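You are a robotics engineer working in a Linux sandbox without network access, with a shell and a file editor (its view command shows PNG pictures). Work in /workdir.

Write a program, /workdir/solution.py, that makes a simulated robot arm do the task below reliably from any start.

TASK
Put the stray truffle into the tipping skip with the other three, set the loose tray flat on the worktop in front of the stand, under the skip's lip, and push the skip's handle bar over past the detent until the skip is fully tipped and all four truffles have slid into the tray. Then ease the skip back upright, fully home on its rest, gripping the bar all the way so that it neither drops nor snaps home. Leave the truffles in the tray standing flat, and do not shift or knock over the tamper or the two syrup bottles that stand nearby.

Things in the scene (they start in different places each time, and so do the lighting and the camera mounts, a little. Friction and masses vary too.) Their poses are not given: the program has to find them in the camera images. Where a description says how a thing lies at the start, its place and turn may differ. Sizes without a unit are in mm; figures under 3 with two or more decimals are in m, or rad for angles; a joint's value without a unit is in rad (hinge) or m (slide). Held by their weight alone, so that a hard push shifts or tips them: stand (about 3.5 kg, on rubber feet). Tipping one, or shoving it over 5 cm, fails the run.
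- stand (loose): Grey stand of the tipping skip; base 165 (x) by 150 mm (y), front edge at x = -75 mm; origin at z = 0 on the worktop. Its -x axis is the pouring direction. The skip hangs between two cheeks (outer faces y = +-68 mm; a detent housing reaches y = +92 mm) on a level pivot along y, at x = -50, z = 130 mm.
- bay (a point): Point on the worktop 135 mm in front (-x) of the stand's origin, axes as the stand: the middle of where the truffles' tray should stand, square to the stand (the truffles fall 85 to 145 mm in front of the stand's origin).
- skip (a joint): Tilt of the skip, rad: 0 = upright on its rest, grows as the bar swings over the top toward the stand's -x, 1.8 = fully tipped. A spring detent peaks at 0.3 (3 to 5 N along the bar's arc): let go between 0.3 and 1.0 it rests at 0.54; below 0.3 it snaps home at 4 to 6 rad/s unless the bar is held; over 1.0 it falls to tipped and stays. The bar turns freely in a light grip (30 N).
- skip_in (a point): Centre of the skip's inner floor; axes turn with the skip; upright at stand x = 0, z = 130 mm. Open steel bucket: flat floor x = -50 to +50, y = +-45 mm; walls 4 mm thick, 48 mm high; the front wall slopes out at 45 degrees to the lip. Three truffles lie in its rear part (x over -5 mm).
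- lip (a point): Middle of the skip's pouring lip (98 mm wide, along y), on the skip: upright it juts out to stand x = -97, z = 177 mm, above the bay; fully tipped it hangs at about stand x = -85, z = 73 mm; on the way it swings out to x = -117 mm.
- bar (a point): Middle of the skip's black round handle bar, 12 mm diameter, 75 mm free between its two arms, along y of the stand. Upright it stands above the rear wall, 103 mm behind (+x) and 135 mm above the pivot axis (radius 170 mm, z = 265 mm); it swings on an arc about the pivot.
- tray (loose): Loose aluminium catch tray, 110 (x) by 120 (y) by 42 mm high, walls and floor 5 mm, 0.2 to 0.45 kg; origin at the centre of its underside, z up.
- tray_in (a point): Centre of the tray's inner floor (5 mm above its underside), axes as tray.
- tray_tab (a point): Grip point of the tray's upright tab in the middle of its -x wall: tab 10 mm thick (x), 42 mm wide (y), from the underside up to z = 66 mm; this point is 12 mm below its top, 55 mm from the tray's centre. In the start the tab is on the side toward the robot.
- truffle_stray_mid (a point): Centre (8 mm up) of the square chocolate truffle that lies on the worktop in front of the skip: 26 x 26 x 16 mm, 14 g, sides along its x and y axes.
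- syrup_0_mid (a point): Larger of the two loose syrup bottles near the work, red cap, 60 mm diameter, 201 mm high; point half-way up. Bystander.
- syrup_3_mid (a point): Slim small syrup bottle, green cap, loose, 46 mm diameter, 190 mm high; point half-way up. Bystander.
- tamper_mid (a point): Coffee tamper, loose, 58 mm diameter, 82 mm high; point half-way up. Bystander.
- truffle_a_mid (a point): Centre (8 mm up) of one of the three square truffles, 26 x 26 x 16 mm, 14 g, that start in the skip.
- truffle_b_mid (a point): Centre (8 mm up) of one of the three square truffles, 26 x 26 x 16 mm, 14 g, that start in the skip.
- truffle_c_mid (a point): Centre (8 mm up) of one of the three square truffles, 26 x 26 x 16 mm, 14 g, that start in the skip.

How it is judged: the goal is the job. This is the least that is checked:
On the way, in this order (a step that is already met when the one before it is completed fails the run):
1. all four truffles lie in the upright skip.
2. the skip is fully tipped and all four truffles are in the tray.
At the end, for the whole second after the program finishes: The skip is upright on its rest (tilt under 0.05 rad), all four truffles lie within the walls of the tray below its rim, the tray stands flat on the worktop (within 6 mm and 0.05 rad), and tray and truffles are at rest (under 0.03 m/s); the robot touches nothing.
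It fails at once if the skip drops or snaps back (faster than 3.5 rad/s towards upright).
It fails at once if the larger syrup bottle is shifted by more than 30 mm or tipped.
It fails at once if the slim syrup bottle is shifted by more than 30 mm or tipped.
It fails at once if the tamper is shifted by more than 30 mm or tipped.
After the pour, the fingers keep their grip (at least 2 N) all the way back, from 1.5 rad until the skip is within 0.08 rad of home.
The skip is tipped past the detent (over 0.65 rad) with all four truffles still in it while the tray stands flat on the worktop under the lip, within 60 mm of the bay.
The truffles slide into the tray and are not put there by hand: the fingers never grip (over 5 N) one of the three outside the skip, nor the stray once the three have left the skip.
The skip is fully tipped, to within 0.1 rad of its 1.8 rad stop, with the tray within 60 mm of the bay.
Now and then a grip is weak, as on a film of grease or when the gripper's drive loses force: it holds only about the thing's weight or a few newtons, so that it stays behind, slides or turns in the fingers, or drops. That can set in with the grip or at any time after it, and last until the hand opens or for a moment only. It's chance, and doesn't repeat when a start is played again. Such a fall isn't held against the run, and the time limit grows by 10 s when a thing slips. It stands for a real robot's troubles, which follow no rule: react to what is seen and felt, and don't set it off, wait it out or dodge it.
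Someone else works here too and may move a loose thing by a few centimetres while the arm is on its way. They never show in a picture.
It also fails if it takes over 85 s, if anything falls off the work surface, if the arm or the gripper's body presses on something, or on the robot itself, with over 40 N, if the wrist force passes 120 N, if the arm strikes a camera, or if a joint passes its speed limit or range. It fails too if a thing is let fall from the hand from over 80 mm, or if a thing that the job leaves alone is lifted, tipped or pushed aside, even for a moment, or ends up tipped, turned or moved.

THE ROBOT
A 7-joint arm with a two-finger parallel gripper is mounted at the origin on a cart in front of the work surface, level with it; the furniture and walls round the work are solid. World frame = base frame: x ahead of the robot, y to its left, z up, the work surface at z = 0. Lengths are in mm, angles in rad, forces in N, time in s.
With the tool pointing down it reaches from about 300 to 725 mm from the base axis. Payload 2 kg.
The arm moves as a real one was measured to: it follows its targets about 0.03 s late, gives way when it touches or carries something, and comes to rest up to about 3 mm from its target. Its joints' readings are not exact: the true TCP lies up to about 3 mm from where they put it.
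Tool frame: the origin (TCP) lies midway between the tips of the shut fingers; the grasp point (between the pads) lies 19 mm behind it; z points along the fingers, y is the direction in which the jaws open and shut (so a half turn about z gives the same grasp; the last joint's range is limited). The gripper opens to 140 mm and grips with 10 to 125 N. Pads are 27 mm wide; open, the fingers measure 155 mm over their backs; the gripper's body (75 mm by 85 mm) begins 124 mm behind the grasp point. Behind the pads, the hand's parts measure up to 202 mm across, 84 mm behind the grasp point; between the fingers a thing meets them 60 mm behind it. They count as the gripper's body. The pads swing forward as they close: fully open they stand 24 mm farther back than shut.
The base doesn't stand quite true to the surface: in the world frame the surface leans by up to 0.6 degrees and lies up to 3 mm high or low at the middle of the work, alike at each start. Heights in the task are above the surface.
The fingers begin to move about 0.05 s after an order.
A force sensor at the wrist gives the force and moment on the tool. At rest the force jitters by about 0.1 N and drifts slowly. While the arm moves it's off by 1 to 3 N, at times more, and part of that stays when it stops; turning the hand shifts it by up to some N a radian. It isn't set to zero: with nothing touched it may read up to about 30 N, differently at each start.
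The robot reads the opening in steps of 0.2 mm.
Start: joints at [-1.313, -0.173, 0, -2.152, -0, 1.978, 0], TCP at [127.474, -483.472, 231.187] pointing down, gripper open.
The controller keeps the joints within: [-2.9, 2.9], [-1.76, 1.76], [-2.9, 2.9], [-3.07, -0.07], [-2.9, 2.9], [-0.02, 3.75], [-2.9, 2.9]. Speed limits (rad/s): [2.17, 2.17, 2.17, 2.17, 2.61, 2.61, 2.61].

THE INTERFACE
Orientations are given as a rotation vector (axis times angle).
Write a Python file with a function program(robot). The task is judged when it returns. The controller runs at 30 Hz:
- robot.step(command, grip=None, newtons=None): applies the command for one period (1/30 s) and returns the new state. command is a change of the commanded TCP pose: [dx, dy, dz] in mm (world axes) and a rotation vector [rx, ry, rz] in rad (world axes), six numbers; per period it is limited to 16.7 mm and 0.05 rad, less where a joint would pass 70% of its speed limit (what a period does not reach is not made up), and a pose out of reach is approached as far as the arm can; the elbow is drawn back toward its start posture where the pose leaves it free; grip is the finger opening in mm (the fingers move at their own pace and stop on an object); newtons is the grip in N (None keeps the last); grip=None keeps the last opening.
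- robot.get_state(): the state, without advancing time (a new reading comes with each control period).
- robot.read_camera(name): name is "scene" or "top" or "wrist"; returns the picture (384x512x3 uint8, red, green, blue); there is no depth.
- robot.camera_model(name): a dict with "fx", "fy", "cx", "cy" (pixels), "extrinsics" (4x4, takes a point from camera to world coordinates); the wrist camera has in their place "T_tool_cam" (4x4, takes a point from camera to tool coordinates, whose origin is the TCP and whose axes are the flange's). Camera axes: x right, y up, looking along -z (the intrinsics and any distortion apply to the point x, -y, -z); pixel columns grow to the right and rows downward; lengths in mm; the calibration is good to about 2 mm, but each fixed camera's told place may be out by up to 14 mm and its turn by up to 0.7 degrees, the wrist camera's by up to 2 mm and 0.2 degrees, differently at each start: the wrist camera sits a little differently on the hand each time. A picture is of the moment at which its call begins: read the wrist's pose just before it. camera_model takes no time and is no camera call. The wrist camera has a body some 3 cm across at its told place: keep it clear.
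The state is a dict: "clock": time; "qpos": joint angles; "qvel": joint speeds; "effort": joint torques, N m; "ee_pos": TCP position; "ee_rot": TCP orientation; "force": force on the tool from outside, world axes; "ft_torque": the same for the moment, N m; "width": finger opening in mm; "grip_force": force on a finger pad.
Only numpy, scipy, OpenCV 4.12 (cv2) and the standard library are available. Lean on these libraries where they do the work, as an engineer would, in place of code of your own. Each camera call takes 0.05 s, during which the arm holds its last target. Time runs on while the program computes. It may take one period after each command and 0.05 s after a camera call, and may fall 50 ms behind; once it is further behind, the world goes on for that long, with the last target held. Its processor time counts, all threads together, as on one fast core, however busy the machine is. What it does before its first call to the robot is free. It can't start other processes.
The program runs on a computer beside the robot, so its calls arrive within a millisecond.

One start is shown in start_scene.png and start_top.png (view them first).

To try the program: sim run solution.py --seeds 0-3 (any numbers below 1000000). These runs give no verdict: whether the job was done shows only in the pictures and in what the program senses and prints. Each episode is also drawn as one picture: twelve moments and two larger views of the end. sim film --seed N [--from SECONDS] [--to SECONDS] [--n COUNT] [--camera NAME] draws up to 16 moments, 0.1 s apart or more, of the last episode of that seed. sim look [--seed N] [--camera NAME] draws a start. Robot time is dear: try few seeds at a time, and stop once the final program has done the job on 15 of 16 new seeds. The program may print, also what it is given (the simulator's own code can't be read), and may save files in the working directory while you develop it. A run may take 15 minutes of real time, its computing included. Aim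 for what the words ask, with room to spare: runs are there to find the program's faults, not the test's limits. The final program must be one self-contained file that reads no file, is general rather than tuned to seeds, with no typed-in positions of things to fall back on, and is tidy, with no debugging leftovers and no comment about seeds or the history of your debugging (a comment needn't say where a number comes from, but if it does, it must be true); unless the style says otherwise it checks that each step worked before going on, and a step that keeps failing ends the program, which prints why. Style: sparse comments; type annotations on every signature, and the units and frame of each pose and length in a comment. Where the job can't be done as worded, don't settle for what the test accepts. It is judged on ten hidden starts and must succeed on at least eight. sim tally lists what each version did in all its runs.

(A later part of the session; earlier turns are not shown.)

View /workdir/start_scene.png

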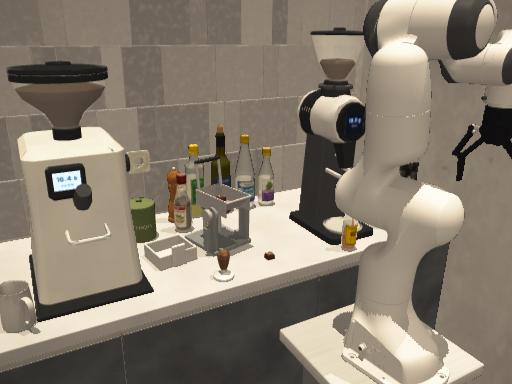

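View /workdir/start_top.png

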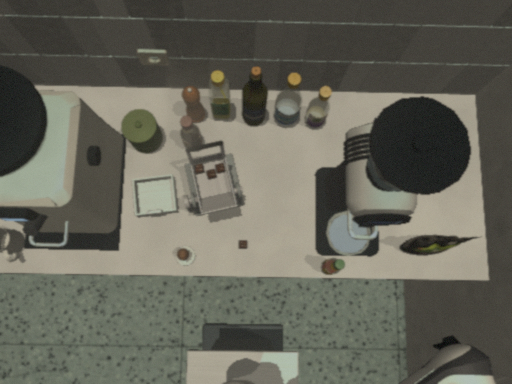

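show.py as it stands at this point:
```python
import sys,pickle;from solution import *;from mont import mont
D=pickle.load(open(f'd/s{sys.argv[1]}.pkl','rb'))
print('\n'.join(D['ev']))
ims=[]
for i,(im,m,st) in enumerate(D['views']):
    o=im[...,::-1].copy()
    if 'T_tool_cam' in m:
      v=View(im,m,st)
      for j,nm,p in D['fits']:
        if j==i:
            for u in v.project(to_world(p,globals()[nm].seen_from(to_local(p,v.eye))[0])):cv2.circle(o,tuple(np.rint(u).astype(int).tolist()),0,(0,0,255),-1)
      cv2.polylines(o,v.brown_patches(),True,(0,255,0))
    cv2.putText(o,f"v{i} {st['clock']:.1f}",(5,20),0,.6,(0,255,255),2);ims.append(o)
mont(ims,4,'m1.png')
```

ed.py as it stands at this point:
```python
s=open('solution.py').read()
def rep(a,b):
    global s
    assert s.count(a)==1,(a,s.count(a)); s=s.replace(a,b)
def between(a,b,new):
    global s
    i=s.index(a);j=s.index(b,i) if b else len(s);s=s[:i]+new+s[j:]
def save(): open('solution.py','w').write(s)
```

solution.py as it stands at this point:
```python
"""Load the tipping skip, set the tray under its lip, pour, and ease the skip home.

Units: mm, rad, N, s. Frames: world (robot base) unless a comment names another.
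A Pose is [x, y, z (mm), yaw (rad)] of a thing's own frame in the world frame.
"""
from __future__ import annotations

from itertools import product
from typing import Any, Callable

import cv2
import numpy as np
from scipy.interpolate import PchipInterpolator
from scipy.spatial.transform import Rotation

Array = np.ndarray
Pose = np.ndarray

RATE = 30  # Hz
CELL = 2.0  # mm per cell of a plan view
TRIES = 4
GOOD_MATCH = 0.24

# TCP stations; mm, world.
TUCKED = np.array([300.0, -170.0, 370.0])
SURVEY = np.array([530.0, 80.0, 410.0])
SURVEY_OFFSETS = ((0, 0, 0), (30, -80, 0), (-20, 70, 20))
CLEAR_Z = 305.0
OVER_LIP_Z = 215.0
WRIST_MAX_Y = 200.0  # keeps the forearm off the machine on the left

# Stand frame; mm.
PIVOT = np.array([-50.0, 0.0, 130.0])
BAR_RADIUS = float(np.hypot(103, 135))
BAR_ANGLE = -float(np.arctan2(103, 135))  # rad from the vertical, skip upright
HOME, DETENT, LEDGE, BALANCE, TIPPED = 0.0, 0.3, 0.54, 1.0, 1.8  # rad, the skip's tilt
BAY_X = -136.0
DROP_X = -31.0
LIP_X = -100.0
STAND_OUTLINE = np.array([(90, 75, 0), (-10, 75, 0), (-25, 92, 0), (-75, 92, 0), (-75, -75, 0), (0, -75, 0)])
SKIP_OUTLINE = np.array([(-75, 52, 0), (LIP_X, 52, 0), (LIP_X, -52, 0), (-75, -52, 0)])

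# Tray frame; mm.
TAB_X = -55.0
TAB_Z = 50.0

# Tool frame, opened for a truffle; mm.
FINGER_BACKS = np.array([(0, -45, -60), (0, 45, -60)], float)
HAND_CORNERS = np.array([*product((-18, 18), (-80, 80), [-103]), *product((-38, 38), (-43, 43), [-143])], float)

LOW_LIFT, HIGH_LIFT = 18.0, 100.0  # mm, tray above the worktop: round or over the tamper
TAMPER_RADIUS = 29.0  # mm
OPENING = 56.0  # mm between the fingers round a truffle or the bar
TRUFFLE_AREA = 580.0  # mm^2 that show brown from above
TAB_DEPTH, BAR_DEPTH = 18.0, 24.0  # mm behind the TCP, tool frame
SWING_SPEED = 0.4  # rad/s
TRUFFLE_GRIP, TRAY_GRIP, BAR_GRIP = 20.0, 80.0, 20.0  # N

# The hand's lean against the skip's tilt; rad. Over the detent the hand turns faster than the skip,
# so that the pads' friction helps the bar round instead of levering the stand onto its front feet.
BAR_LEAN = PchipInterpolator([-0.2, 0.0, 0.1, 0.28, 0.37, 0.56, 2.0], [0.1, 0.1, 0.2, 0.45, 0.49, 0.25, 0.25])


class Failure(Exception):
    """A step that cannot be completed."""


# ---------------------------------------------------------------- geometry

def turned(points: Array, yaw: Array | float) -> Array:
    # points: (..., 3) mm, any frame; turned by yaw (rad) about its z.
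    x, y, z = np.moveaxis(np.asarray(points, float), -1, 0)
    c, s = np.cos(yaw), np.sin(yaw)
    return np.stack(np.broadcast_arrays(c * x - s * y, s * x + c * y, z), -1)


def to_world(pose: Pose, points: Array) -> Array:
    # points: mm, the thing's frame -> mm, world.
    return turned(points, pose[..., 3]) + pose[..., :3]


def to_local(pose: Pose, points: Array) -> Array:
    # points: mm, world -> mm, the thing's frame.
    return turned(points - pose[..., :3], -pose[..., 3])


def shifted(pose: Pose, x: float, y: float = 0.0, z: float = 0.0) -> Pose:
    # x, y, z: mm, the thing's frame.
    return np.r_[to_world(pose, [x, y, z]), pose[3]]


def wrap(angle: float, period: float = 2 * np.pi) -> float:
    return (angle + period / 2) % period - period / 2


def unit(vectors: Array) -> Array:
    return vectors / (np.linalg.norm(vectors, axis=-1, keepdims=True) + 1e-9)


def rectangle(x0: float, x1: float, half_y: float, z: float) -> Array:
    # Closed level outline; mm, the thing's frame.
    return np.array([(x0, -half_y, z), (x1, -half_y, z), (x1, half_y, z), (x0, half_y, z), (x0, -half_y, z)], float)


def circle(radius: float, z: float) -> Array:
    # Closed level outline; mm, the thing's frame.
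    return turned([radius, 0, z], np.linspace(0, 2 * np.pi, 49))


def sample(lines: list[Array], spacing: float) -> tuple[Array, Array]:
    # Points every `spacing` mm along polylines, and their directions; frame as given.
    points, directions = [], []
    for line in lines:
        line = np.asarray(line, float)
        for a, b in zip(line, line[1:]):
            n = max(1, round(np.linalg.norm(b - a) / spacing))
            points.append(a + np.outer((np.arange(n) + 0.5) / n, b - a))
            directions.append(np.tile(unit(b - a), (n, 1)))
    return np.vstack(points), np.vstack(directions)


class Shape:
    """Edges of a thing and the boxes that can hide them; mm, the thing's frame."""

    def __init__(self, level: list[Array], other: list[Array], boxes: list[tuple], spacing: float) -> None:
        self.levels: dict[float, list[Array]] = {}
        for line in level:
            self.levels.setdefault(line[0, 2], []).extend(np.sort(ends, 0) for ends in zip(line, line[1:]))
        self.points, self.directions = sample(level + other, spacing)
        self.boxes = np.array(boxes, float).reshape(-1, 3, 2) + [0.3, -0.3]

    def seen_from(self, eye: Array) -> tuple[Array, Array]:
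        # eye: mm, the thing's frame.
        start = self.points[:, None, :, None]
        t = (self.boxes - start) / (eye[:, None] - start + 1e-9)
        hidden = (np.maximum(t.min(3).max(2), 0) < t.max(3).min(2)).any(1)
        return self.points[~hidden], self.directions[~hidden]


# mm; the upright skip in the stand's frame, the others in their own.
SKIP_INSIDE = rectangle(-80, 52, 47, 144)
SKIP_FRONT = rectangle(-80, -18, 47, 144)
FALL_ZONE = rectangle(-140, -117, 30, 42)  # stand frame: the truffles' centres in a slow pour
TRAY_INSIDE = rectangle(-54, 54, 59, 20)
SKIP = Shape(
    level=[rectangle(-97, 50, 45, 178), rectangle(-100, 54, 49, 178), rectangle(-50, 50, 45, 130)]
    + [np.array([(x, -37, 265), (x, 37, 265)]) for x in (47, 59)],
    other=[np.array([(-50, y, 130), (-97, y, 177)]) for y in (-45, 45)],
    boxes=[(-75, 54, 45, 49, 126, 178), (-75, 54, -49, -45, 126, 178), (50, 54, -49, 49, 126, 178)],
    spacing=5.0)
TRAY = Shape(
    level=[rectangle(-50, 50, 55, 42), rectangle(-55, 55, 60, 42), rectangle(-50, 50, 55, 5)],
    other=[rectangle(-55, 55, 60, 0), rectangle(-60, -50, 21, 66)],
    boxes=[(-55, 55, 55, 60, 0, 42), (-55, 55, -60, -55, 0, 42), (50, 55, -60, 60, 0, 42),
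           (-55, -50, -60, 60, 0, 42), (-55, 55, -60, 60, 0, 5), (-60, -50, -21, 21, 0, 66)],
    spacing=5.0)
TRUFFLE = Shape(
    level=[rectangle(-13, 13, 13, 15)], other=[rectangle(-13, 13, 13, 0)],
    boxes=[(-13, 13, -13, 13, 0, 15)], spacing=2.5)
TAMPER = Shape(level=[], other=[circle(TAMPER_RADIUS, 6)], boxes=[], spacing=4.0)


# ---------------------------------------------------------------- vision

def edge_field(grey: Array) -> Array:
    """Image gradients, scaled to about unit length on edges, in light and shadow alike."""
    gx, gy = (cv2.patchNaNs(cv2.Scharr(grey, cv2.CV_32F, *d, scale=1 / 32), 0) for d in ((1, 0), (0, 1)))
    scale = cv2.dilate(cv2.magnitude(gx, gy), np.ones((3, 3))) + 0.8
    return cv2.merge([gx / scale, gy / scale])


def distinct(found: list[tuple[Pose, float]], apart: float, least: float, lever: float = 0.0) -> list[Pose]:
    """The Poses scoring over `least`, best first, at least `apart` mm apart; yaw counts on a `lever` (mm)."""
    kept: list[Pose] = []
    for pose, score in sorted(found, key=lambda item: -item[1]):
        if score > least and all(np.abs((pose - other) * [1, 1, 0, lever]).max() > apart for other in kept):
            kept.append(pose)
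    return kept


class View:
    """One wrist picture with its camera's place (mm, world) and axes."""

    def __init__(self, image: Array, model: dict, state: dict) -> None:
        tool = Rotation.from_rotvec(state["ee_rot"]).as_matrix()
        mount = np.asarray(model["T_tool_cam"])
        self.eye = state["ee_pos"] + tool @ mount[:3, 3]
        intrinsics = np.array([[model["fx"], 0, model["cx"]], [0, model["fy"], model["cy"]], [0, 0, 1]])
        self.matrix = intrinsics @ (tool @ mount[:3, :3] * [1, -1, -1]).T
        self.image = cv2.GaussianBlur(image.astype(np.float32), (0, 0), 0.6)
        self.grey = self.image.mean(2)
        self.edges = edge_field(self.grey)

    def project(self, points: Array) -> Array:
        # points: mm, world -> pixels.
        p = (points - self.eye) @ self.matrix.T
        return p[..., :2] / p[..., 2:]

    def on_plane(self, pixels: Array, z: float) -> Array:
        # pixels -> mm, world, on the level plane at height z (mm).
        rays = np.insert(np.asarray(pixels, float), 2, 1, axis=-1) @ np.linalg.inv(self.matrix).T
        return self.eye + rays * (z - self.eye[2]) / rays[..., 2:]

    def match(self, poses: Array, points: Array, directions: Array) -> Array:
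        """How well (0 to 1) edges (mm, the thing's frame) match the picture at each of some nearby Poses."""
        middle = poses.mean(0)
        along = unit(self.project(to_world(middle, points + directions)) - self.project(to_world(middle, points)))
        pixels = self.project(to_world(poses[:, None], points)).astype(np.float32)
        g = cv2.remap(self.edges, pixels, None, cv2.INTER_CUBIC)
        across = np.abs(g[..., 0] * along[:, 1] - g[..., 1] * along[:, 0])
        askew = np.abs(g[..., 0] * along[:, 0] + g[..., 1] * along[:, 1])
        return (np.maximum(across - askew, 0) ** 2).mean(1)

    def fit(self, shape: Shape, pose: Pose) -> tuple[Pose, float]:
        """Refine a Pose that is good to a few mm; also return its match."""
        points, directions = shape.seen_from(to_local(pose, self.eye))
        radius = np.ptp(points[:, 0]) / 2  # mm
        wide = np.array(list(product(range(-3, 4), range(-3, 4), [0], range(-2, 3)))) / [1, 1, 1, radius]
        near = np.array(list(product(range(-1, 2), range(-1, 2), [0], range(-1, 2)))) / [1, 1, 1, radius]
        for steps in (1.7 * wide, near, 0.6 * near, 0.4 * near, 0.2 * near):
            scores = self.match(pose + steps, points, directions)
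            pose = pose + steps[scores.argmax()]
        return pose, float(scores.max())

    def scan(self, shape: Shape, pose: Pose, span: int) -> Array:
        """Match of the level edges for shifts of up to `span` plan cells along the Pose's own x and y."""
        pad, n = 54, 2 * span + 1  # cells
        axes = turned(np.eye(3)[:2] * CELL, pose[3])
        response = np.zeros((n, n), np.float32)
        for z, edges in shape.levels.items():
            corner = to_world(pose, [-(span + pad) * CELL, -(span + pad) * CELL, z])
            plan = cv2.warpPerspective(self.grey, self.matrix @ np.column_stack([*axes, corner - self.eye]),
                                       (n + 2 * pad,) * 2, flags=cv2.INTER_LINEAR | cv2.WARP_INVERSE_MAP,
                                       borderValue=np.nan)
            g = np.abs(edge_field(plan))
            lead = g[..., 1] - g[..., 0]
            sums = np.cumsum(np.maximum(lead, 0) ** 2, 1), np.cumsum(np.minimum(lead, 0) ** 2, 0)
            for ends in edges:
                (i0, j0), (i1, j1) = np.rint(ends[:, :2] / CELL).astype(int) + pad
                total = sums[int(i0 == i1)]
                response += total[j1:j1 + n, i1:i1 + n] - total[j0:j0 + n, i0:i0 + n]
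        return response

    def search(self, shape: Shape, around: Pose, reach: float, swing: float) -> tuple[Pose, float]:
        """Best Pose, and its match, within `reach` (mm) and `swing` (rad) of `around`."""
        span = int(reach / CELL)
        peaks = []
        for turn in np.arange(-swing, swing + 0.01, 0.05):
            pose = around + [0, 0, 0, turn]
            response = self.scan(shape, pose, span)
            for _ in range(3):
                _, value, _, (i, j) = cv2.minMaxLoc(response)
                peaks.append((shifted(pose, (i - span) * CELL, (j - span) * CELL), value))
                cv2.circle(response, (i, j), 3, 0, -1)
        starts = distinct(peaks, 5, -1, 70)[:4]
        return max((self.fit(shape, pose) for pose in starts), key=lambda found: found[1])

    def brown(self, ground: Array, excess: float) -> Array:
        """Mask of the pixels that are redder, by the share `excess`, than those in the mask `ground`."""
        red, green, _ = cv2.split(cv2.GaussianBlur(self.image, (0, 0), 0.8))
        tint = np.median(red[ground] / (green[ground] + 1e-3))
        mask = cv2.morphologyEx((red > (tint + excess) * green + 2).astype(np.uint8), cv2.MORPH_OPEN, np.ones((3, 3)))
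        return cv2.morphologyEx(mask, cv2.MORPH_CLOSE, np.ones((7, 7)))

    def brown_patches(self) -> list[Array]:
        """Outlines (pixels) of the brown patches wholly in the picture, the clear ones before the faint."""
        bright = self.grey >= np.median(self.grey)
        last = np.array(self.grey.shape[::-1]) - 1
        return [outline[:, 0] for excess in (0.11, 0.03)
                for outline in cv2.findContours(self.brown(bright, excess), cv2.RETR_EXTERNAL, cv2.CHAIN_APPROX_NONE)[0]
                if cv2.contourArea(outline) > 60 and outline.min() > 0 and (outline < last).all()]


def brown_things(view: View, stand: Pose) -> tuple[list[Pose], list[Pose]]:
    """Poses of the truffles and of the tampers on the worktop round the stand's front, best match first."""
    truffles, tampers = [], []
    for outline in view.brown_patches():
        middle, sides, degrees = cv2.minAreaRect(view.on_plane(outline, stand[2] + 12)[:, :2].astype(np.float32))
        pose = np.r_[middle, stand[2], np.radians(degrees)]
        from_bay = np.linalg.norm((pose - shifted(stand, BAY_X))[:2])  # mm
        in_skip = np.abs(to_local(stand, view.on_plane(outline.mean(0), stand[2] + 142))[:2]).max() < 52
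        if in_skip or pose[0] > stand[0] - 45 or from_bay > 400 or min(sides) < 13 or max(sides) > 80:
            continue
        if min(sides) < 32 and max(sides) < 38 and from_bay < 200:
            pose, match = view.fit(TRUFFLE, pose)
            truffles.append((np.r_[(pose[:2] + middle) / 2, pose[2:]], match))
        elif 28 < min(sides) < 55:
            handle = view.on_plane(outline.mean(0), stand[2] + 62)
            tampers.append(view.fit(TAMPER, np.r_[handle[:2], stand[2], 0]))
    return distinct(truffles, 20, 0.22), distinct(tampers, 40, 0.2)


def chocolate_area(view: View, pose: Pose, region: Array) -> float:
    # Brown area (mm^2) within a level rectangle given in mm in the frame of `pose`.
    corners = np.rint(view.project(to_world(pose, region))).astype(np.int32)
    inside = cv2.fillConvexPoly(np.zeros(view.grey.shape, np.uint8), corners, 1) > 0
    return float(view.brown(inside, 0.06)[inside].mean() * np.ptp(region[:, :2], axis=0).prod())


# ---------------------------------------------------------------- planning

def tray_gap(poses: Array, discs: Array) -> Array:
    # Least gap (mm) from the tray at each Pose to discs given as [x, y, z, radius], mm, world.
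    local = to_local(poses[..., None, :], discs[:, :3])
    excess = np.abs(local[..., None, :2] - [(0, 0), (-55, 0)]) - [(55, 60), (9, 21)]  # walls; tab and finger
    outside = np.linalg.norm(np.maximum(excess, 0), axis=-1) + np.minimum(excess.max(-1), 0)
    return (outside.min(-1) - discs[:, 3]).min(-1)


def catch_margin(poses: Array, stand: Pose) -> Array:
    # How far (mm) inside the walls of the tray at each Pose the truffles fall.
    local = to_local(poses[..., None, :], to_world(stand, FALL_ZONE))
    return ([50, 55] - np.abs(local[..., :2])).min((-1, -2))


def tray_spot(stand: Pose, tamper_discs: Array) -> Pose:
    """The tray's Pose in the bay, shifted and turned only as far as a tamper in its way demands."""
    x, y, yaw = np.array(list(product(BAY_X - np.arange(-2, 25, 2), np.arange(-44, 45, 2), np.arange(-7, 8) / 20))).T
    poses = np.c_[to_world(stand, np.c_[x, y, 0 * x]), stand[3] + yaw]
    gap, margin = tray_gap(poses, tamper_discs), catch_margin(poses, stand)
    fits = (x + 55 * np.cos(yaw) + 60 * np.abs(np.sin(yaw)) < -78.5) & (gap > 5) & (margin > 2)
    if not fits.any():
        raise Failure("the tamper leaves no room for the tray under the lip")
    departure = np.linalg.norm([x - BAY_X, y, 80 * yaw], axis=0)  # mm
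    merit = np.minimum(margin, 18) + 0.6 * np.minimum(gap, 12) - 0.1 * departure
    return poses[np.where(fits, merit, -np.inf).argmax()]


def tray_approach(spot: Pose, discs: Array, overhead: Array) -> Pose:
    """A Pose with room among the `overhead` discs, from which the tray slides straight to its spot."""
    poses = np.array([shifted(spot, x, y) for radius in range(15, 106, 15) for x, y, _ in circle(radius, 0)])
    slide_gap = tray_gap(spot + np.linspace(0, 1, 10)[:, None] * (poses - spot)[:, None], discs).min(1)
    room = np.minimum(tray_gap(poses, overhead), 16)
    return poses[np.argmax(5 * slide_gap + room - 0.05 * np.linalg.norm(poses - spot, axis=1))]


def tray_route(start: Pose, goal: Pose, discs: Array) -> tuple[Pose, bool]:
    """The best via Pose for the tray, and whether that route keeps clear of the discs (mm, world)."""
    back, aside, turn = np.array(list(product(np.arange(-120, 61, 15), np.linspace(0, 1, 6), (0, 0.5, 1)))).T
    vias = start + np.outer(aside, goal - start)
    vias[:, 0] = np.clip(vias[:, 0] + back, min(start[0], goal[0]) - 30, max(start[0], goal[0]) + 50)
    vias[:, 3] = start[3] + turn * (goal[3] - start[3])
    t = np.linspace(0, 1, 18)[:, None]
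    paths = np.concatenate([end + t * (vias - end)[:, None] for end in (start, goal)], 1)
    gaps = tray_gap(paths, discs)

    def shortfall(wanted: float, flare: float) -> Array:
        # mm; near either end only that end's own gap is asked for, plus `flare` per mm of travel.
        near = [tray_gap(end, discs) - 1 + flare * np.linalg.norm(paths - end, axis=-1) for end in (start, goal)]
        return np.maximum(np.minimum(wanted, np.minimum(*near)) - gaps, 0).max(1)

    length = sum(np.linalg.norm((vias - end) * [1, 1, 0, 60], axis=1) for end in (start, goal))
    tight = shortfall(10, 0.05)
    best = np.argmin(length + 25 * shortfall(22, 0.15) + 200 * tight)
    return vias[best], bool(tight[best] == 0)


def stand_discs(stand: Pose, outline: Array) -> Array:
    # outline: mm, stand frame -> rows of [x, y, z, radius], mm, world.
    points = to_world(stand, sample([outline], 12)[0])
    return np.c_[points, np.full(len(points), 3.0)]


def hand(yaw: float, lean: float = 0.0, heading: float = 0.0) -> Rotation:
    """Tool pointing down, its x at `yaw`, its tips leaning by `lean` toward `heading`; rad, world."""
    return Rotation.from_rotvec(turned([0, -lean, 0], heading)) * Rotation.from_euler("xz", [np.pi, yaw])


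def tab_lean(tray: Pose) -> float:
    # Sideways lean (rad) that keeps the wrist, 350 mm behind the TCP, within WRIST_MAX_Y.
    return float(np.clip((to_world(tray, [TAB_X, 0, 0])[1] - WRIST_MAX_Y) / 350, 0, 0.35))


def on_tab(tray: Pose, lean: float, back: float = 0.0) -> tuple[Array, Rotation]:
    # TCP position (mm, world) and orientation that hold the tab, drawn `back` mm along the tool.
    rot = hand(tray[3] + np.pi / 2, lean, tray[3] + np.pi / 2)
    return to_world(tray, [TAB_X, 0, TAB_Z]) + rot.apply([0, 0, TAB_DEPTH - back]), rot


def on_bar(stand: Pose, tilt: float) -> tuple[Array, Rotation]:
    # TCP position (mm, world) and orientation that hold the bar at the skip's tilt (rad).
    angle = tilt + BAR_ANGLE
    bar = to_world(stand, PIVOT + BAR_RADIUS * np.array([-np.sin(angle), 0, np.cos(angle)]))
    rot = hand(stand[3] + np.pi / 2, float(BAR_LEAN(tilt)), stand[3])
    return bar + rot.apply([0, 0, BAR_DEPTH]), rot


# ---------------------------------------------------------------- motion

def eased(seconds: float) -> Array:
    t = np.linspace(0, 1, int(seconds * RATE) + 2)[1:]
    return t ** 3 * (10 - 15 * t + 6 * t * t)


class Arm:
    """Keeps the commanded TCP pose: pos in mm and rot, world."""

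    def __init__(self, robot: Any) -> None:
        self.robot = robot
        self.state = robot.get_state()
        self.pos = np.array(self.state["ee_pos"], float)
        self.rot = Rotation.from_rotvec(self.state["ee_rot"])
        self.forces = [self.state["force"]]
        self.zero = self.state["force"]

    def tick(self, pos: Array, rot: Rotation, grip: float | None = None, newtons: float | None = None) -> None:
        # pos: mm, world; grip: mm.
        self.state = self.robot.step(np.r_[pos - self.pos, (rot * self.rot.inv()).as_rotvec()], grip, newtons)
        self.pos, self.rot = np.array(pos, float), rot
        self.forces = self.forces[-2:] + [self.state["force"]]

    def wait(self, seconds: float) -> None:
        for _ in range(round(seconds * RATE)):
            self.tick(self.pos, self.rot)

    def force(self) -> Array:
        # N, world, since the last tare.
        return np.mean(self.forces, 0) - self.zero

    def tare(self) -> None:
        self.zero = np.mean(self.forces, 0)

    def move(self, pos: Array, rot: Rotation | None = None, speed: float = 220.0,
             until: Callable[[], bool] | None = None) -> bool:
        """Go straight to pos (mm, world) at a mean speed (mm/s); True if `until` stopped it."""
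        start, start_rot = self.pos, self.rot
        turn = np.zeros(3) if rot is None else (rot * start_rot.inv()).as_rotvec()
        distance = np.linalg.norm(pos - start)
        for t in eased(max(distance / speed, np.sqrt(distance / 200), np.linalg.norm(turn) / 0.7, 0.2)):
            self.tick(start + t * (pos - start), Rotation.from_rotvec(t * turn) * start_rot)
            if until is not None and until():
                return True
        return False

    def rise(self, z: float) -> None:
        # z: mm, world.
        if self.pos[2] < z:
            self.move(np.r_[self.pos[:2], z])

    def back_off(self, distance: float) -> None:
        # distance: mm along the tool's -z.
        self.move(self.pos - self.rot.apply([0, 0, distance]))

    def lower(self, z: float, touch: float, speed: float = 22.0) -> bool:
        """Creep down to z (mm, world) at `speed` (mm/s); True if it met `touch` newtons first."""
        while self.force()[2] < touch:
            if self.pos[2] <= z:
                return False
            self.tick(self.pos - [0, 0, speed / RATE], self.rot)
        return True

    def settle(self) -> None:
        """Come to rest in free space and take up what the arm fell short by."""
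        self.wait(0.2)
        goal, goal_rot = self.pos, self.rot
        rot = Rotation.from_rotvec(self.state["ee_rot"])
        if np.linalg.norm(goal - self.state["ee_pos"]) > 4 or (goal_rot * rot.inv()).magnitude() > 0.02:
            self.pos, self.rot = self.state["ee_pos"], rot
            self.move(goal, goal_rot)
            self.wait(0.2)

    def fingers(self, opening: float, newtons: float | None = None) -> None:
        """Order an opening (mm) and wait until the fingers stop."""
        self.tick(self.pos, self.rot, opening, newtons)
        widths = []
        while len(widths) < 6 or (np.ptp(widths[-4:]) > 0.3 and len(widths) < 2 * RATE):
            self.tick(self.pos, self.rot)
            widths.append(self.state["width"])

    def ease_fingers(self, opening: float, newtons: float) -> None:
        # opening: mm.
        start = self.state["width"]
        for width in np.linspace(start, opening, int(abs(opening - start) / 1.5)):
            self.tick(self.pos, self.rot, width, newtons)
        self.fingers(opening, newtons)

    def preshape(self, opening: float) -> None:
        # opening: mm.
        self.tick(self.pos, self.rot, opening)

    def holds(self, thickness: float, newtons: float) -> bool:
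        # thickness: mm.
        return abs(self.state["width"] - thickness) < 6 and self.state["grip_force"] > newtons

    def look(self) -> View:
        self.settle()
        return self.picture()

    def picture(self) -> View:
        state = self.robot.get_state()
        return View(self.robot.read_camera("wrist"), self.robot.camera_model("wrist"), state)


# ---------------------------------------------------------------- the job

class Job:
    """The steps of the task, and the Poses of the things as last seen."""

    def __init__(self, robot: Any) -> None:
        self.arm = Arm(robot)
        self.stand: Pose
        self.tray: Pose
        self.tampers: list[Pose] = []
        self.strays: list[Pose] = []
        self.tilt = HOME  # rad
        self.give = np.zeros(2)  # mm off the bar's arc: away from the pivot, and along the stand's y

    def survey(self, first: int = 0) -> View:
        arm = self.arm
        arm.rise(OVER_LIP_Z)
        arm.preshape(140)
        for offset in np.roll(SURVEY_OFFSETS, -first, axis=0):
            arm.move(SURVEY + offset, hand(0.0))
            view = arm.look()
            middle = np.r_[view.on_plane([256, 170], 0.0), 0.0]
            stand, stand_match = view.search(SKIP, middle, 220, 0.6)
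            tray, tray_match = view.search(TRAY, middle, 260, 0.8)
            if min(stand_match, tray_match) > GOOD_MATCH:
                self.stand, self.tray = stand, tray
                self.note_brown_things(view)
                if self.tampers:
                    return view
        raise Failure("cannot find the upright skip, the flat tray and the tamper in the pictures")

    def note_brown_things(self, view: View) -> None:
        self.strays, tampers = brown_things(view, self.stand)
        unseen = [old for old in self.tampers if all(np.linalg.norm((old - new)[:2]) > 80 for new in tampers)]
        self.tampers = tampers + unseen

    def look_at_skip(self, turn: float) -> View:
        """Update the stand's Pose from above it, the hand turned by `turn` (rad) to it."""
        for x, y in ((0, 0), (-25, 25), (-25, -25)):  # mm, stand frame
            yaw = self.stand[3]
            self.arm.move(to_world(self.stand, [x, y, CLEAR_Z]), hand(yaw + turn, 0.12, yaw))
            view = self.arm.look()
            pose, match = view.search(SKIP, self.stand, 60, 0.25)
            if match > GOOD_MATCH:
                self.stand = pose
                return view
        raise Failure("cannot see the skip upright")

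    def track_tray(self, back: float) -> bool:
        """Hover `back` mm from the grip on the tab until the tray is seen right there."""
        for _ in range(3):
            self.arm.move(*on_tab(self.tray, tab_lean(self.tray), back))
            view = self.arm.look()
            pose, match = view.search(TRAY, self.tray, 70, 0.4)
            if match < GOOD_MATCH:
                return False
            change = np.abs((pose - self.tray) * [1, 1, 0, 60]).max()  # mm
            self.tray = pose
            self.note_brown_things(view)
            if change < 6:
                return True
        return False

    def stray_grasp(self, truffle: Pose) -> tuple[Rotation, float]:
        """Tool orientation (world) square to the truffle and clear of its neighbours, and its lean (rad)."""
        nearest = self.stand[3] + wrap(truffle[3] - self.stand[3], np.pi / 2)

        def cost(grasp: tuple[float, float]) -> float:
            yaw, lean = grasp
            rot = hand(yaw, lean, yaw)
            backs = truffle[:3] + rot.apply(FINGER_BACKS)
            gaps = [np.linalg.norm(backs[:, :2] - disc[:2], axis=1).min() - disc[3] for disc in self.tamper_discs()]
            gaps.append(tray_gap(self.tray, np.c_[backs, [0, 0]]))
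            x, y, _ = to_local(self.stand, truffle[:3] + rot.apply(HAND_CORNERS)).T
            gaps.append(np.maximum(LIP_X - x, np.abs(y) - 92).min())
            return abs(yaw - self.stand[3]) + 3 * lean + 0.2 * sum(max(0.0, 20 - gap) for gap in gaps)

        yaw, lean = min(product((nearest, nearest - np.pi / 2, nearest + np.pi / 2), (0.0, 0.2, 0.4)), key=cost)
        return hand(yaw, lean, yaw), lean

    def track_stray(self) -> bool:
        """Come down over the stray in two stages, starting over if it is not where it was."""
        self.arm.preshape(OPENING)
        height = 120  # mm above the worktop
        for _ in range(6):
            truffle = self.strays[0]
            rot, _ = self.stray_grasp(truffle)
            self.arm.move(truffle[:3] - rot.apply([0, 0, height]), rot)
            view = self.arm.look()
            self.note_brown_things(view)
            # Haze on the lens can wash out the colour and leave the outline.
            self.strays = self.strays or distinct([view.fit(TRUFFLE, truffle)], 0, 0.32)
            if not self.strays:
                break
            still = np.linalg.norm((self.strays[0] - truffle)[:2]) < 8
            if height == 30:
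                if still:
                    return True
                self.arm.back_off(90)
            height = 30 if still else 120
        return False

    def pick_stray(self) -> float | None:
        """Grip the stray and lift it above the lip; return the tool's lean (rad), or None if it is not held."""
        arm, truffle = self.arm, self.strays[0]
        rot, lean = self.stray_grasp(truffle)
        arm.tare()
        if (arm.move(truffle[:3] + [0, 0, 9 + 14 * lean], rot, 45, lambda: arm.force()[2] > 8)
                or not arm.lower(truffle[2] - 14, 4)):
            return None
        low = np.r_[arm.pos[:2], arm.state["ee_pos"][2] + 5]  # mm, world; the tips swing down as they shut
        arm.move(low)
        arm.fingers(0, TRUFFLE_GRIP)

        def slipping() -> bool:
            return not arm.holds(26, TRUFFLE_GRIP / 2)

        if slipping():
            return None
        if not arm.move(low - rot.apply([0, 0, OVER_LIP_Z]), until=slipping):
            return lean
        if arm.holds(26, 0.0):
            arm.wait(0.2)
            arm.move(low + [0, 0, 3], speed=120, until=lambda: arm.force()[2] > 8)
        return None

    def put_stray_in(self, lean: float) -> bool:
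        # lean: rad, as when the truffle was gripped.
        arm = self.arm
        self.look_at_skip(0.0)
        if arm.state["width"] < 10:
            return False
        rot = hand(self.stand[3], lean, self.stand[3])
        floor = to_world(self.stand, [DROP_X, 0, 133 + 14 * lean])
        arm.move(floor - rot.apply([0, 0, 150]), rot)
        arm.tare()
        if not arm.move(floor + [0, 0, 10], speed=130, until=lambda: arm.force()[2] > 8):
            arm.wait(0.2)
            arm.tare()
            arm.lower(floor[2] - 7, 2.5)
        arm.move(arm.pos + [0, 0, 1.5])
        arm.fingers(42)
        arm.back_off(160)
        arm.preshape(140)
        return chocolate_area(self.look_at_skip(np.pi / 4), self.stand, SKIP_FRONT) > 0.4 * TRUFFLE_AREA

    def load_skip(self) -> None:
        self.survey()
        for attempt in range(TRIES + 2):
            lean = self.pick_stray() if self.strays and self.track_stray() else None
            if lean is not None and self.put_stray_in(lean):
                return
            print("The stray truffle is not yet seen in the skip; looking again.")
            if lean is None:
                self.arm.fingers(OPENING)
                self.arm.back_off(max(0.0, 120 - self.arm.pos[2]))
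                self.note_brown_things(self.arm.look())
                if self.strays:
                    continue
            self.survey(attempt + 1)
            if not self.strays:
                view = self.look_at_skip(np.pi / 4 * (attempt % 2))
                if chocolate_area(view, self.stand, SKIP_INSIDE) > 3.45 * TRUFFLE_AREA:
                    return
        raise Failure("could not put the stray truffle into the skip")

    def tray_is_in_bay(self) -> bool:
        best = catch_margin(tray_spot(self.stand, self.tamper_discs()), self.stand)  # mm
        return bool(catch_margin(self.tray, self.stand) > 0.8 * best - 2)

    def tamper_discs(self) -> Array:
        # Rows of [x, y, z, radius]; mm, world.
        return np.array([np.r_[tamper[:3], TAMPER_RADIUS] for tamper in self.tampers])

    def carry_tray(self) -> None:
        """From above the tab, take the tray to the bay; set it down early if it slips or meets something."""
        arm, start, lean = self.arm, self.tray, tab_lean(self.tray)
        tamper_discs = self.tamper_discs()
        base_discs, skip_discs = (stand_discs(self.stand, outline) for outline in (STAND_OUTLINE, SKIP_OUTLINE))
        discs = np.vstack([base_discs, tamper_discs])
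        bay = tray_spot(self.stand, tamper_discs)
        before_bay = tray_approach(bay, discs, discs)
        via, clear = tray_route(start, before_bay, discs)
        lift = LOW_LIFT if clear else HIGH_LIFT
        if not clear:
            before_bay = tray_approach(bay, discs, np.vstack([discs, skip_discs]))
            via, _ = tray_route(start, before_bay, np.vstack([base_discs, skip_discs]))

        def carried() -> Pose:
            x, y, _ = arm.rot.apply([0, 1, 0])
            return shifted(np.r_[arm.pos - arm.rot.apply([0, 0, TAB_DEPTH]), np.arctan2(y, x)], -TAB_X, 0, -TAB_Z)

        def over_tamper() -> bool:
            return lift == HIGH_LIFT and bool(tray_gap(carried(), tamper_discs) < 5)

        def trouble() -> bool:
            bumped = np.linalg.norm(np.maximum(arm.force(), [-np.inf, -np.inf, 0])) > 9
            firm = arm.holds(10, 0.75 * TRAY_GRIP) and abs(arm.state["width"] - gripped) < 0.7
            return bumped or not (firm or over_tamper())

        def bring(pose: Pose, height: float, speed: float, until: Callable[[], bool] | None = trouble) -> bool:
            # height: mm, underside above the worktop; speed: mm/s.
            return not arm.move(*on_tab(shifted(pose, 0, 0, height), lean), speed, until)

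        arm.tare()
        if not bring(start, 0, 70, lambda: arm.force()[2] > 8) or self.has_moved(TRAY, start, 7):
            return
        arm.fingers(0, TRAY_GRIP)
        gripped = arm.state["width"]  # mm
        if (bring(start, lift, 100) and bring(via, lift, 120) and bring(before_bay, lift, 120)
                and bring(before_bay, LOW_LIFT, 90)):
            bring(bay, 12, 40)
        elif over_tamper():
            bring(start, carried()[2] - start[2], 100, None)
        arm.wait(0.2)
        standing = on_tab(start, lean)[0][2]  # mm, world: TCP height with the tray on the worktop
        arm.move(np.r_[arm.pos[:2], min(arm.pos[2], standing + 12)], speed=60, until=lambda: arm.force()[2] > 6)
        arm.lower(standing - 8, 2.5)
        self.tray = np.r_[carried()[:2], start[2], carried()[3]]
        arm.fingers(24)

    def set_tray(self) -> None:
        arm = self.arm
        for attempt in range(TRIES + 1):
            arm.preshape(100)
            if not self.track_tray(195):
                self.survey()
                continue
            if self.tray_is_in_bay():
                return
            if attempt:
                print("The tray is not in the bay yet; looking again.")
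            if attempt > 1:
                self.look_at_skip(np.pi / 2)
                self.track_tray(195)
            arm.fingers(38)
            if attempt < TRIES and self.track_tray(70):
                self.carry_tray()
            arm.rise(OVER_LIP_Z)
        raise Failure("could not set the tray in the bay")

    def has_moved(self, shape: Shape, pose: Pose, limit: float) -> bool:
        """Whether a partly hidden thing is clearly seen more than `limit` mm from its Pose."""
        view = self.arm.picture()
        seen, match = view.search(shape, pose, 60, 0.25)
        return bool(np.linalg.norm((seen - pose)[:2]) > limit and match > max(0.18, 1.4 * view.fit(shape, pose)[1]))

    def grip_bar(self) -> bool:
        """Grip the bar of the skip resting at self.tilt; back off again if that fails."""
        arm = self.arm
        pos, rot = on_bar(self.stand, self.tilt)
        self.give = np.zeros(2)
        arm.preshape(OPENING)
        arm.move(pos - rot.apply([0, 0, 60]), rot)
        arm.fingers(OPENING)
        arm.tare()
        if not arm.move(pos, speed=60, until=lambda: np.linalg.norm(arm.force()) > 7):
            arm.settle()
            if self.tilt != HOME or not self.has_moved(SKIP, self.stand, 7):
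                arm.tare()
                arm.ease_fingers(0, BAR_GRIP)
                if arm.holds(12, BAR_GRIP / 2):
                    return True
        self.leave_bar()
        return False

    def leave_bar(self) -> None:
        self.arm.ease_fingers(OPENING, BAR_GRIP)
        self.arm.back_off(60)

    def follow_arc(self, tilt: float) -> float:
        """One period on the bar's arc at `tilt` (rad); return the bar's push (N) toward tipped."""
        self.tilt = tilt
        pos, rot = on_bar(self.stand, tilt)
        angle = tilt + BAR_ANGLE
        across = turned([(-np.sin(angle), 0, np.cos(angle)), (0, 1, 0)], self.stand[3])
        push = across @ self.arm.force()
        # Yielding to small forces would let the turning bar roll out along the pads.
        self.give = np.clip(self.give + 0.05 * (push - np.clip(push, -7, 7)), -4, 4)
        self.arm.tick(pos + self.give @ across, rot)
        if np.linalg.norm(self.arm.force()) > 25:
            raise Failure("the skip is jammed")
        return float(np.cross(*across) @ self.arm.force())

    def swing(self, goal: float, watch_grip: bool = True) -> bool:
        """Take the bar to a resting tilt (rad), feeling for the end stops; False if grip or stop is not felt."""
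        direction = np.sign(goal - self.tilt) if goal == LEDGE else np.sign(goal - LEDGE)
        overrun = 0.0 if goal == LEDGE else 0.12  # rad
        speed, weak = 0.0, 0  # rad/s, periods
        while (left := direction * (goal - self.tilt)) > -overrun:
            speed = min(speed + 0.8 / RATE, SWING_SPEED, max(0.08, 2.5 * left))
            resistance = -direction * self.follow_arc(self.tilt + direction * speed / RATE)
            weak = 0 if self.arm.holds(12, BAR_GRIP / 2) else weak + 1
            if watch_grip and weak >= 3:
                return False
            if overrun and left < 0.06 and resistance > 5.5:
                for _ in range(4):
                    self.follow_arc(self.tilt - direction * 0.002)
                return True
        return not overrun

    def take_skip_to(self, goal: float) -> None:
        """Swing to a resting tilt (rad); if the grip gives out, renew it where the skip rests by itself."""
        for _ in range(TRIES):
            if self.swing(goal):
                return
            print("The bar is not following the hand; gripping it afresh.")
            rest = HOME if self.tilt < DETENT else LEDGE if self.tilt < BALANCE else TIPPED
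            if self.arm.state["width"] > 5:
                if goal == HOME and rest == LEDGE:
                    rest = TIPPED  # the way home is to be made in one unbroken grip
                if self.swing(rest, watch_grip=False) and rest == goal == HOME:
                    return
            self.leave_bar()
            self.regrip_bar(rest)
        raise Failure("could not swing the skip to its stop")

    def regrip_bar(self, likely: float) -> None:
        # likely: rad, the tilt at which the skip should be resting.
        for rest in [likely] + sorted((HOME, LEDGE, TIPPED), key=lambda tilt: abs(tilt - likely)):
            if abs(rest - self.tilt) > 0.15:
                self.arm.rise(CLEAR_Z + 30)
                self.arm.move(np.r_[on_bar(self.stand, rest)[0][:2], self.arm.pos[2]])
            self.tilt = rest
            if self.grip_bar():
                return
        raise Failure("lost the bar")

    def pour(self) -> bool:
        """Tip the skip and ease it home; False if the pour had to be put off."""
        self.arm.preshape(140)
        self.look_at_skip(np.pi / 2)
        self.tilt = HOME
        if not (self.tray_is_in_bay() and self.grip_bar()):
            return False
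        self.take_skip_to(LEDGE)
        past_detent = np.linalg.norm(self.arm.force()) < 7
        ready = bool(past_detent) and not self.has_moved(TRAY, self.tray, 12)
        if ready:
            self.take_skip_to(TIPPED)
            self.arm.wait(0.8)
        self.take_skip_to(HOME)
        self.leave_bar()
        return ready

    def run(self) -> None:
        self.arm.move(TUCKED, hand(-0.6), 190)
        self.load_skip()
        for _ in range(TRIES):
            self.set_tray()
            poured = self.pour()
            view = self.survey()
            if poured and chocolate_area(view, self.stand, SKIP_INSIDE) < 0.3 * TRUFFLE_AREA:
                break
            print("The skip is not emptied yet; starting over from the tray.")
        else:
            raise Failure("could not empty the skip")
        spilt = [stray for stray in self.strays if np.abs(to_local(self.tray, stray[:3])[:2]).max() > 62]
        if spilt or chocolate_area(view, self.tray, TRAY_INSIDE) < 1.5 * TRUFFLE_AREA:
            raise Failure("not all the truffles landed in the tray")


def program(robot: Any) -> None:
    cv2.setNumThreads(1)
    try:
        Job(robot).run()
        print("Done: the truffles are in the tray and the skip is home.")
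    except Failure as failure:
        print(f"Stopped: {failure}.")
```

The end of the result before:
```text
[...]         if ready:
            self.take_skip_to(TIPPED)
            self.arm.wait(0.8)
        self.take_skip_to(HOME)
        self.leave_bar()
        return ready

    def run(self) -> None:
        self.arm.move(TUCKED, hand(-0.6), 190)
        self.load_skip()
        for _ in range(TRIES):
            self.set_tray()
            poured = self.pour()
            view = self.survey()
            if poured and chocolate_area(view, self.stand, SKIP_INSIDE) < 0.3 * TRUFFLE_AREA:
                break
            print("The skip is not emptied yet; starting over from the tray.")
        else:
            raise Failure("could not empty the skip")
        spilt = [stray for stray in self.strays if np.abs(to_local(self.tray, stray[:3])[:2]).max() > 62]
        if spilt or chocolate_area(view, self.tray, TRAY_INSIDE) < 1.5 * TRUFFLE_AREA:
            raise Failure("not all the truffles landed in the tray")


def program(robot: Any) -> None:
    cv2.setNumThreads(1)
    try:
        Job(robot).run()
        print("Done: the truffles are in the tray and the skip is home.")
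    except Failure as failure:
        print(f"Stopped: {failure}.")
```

```bash
cd /workdir; python3 show.py 52 | grep brown | sed -n '1p;$p'; python3 - <<'E'
from ed import *
rep("        unseen = [","        tampers = [pose for pose in tampers if tray_gap(self.tray, np.r_[pose[:3], 0][None]) > 10]\n        unseen = [")
rep('''        for _ in range(TRIES):
            if self.swing(goal):''','''        returning = goal == HOME and self.tilt > BALANCE
        for _ in range(TRIES):
            if self.swing(goal):''')
rep("if goal == HOME and rest == LEDGE:","if returning and rest == LEDGE:")
rep('''        if slipping():
            return None
        if not arm.move(low - rot.apply([0, 0, OVER_LIP_Z]), until=slipping):
            return lean
''','''        if not (slipping() or arm.move(low - rot.apply([0, 0, OVER_LIP_Z]), until=slipping)):
            return lean
        print("The grip on the truffle gave out.")
''')
rep('''        if arm.state["width"] < 10:
''','''        if arm.state["width"] < 10:
            print("The truffle fell from the fingers.")
''')
rep('''        elif over_tamper():
            bring(start, carried()[2] - start[2], 100, None)
''','''        else:
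            print(f"The tray slipped or met something (grip {arm.state['grip_force']:.0f} N, "
                  f"load {np.linalg.norm(arm.force()):.0f} N); setting it down.")
            if over_tamper():
                bring(start, carried()[2] - start[2], 100, None)
''')
rep('''        self.stand: Pose
        self.tray: Pose
        self.tampers: list[Pose] = []
        self.strays: list[Pose] = []
''','''        self.stand: Pose  # mm and rad, world, as are the next three
        self.tray: Pose
        self.tampers: list[Pose] = []
        self.strays: list[Pose] = []
''')
rep("133 + 14 * lean])","133 + 14 * lean])  # mm, world: TCP with the truffle on the floor")
rep("Units: mm, rad, N, s. Frames: world (robot base) unless a comment names another.","Every length is in mm, angle in rad, force in N and time in s. Positions are in the world\nframe (the robot's base) unless a comment names another.")
rep("def brown_things","def brown_things") 
save()
E
awk 'length>120' solution.py; sim run solution.py --seeds 200-207 | tee f1.txt | grep -v printed
```

```text
  3.8 brown_things ([([428.56,  23.23,   0.  ,   1.51])], [([443.43, 156.11,   0.  ,  -0.05])])
 77.9 brown_things ([([450.81,  87.76,   0.  ,   0.71]), ([495.29,  48.34,   0.  ,   0.68]), ([524.45,  29.37,   0.  ,   1.78]), ([444.54,  31.83,   0.  ,   0.17])], [([443.53, 156.2 ,   0.  ,  -0.11]), ([507.38,  38.11,   0.  ,   0.11])])
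seed 200: ran (56.65 s, 1.18 s of it while the program computed)
  peaks (forces smoothed over 0.04 s; joint_speed as a share of its limit): {'wrist_N': 8.28, 'joint_speed': 0.61}
    The tray slipped or met something (grip 31 N, load 3 N); setting it down.
    The tray is not in the bay yet; looking again.
    Done: the truffles are in the tray and the skip is home.
seed 201: ran (52.73 s, 1.35 s of it while the program computed)
  peaks (forces smoothed over 0.04 s; joint_speed as a share of its limit): {'wrist_N': 7.95, 'joint_speed': 0.58}
    Done: the truffles are in the tray and the skip is home.
seed 202: ran (53.68 s, 1.13 s of it while the program computed)
  peaks (forces smoothed over 0.04 s; joint_speed as a share of its limit): {'wrist_N': 8.01, 'joint_speed': 0.63}
    Done: the truffles are in the tray and the skip is home.
seed 203: ran (52.12 s, 1.25 s of it while the program computed)
  peaks (forces smoothed over 0.04 s; joint_speed as a share of its limit): {'wrist_N': 6.69, 'joint_speed': 0.59}; upsets: ['tray was moved 23 mm at 18.3 s']
    Done: the truffles are in the tray and the skip is home.
seed 204: ran (51.25 s, 1.27 s of it while the program computed)
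  peaks (forces smoothed over 0.04 s; joint_speed as a share of its limit): {'wrist_N': 8.18, 'joint_speed': 0.58}
    Done: the truffles are in the tray and the skip is home.
seed 205: ran (56.15 s, 1.23 s of it while the program computed)
  peaks (forces smoothed over 0.04 s; joint_speed as a share of its limit): {'wrist_N': 12.77, 'joint_speed': 0.6}; upsets: ['tray was moved 21 mm at 5.5 s']
    The grip on the truffle gave out.
    The stray truffle is not yet seen in the skip; looking again.
    Done: the truffles are in the tray and the skip is home.
seed 206: ran (52.08 s, 1.35 s of it while the program computed)
  peaks (forces smoothed over 0.04 s; joint_speed as a share of its limit): {'wrist_N': 8.49, 'joint_speed': 0.6}; upsets: ['tray was moved 22 mm at 5.6 s']
    Done: the truffles are in the tray and the skip is home.
seed 207: ran (52.66 s, 1.12 s of it while the program computed)
  peaks (forces smoothed over 0.04 s; joint_speed as a share of its limit): {'wrist_N': 7.63, 'joint_speed': 0.59}; upsets: ['tray was moved 16 mm at 17.2 s']
    Done: the truffles are in the tray and the skip is home.
seed 200 drawn, picture: /workdir/pics/film_32_200.png
seed 201 drawn, picture: /workdir/pics/film_32_201.png
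seed 202 drawn, picture: /workdir/pics/film_32_202.png
seed 203 drawn, picture: /workdir/pics/film_32_203.png
seed 204 drawn, picture: /workdir/pics/film_32_204.png
seed 205 drawn, picture: /workdir/pics/film_32_205.png
seed 206 drawn, picture: /workdir/pics/film_32_206.png
seed 207 drawn, picture: /workdir/pics/film_32_207.png
8 run
```

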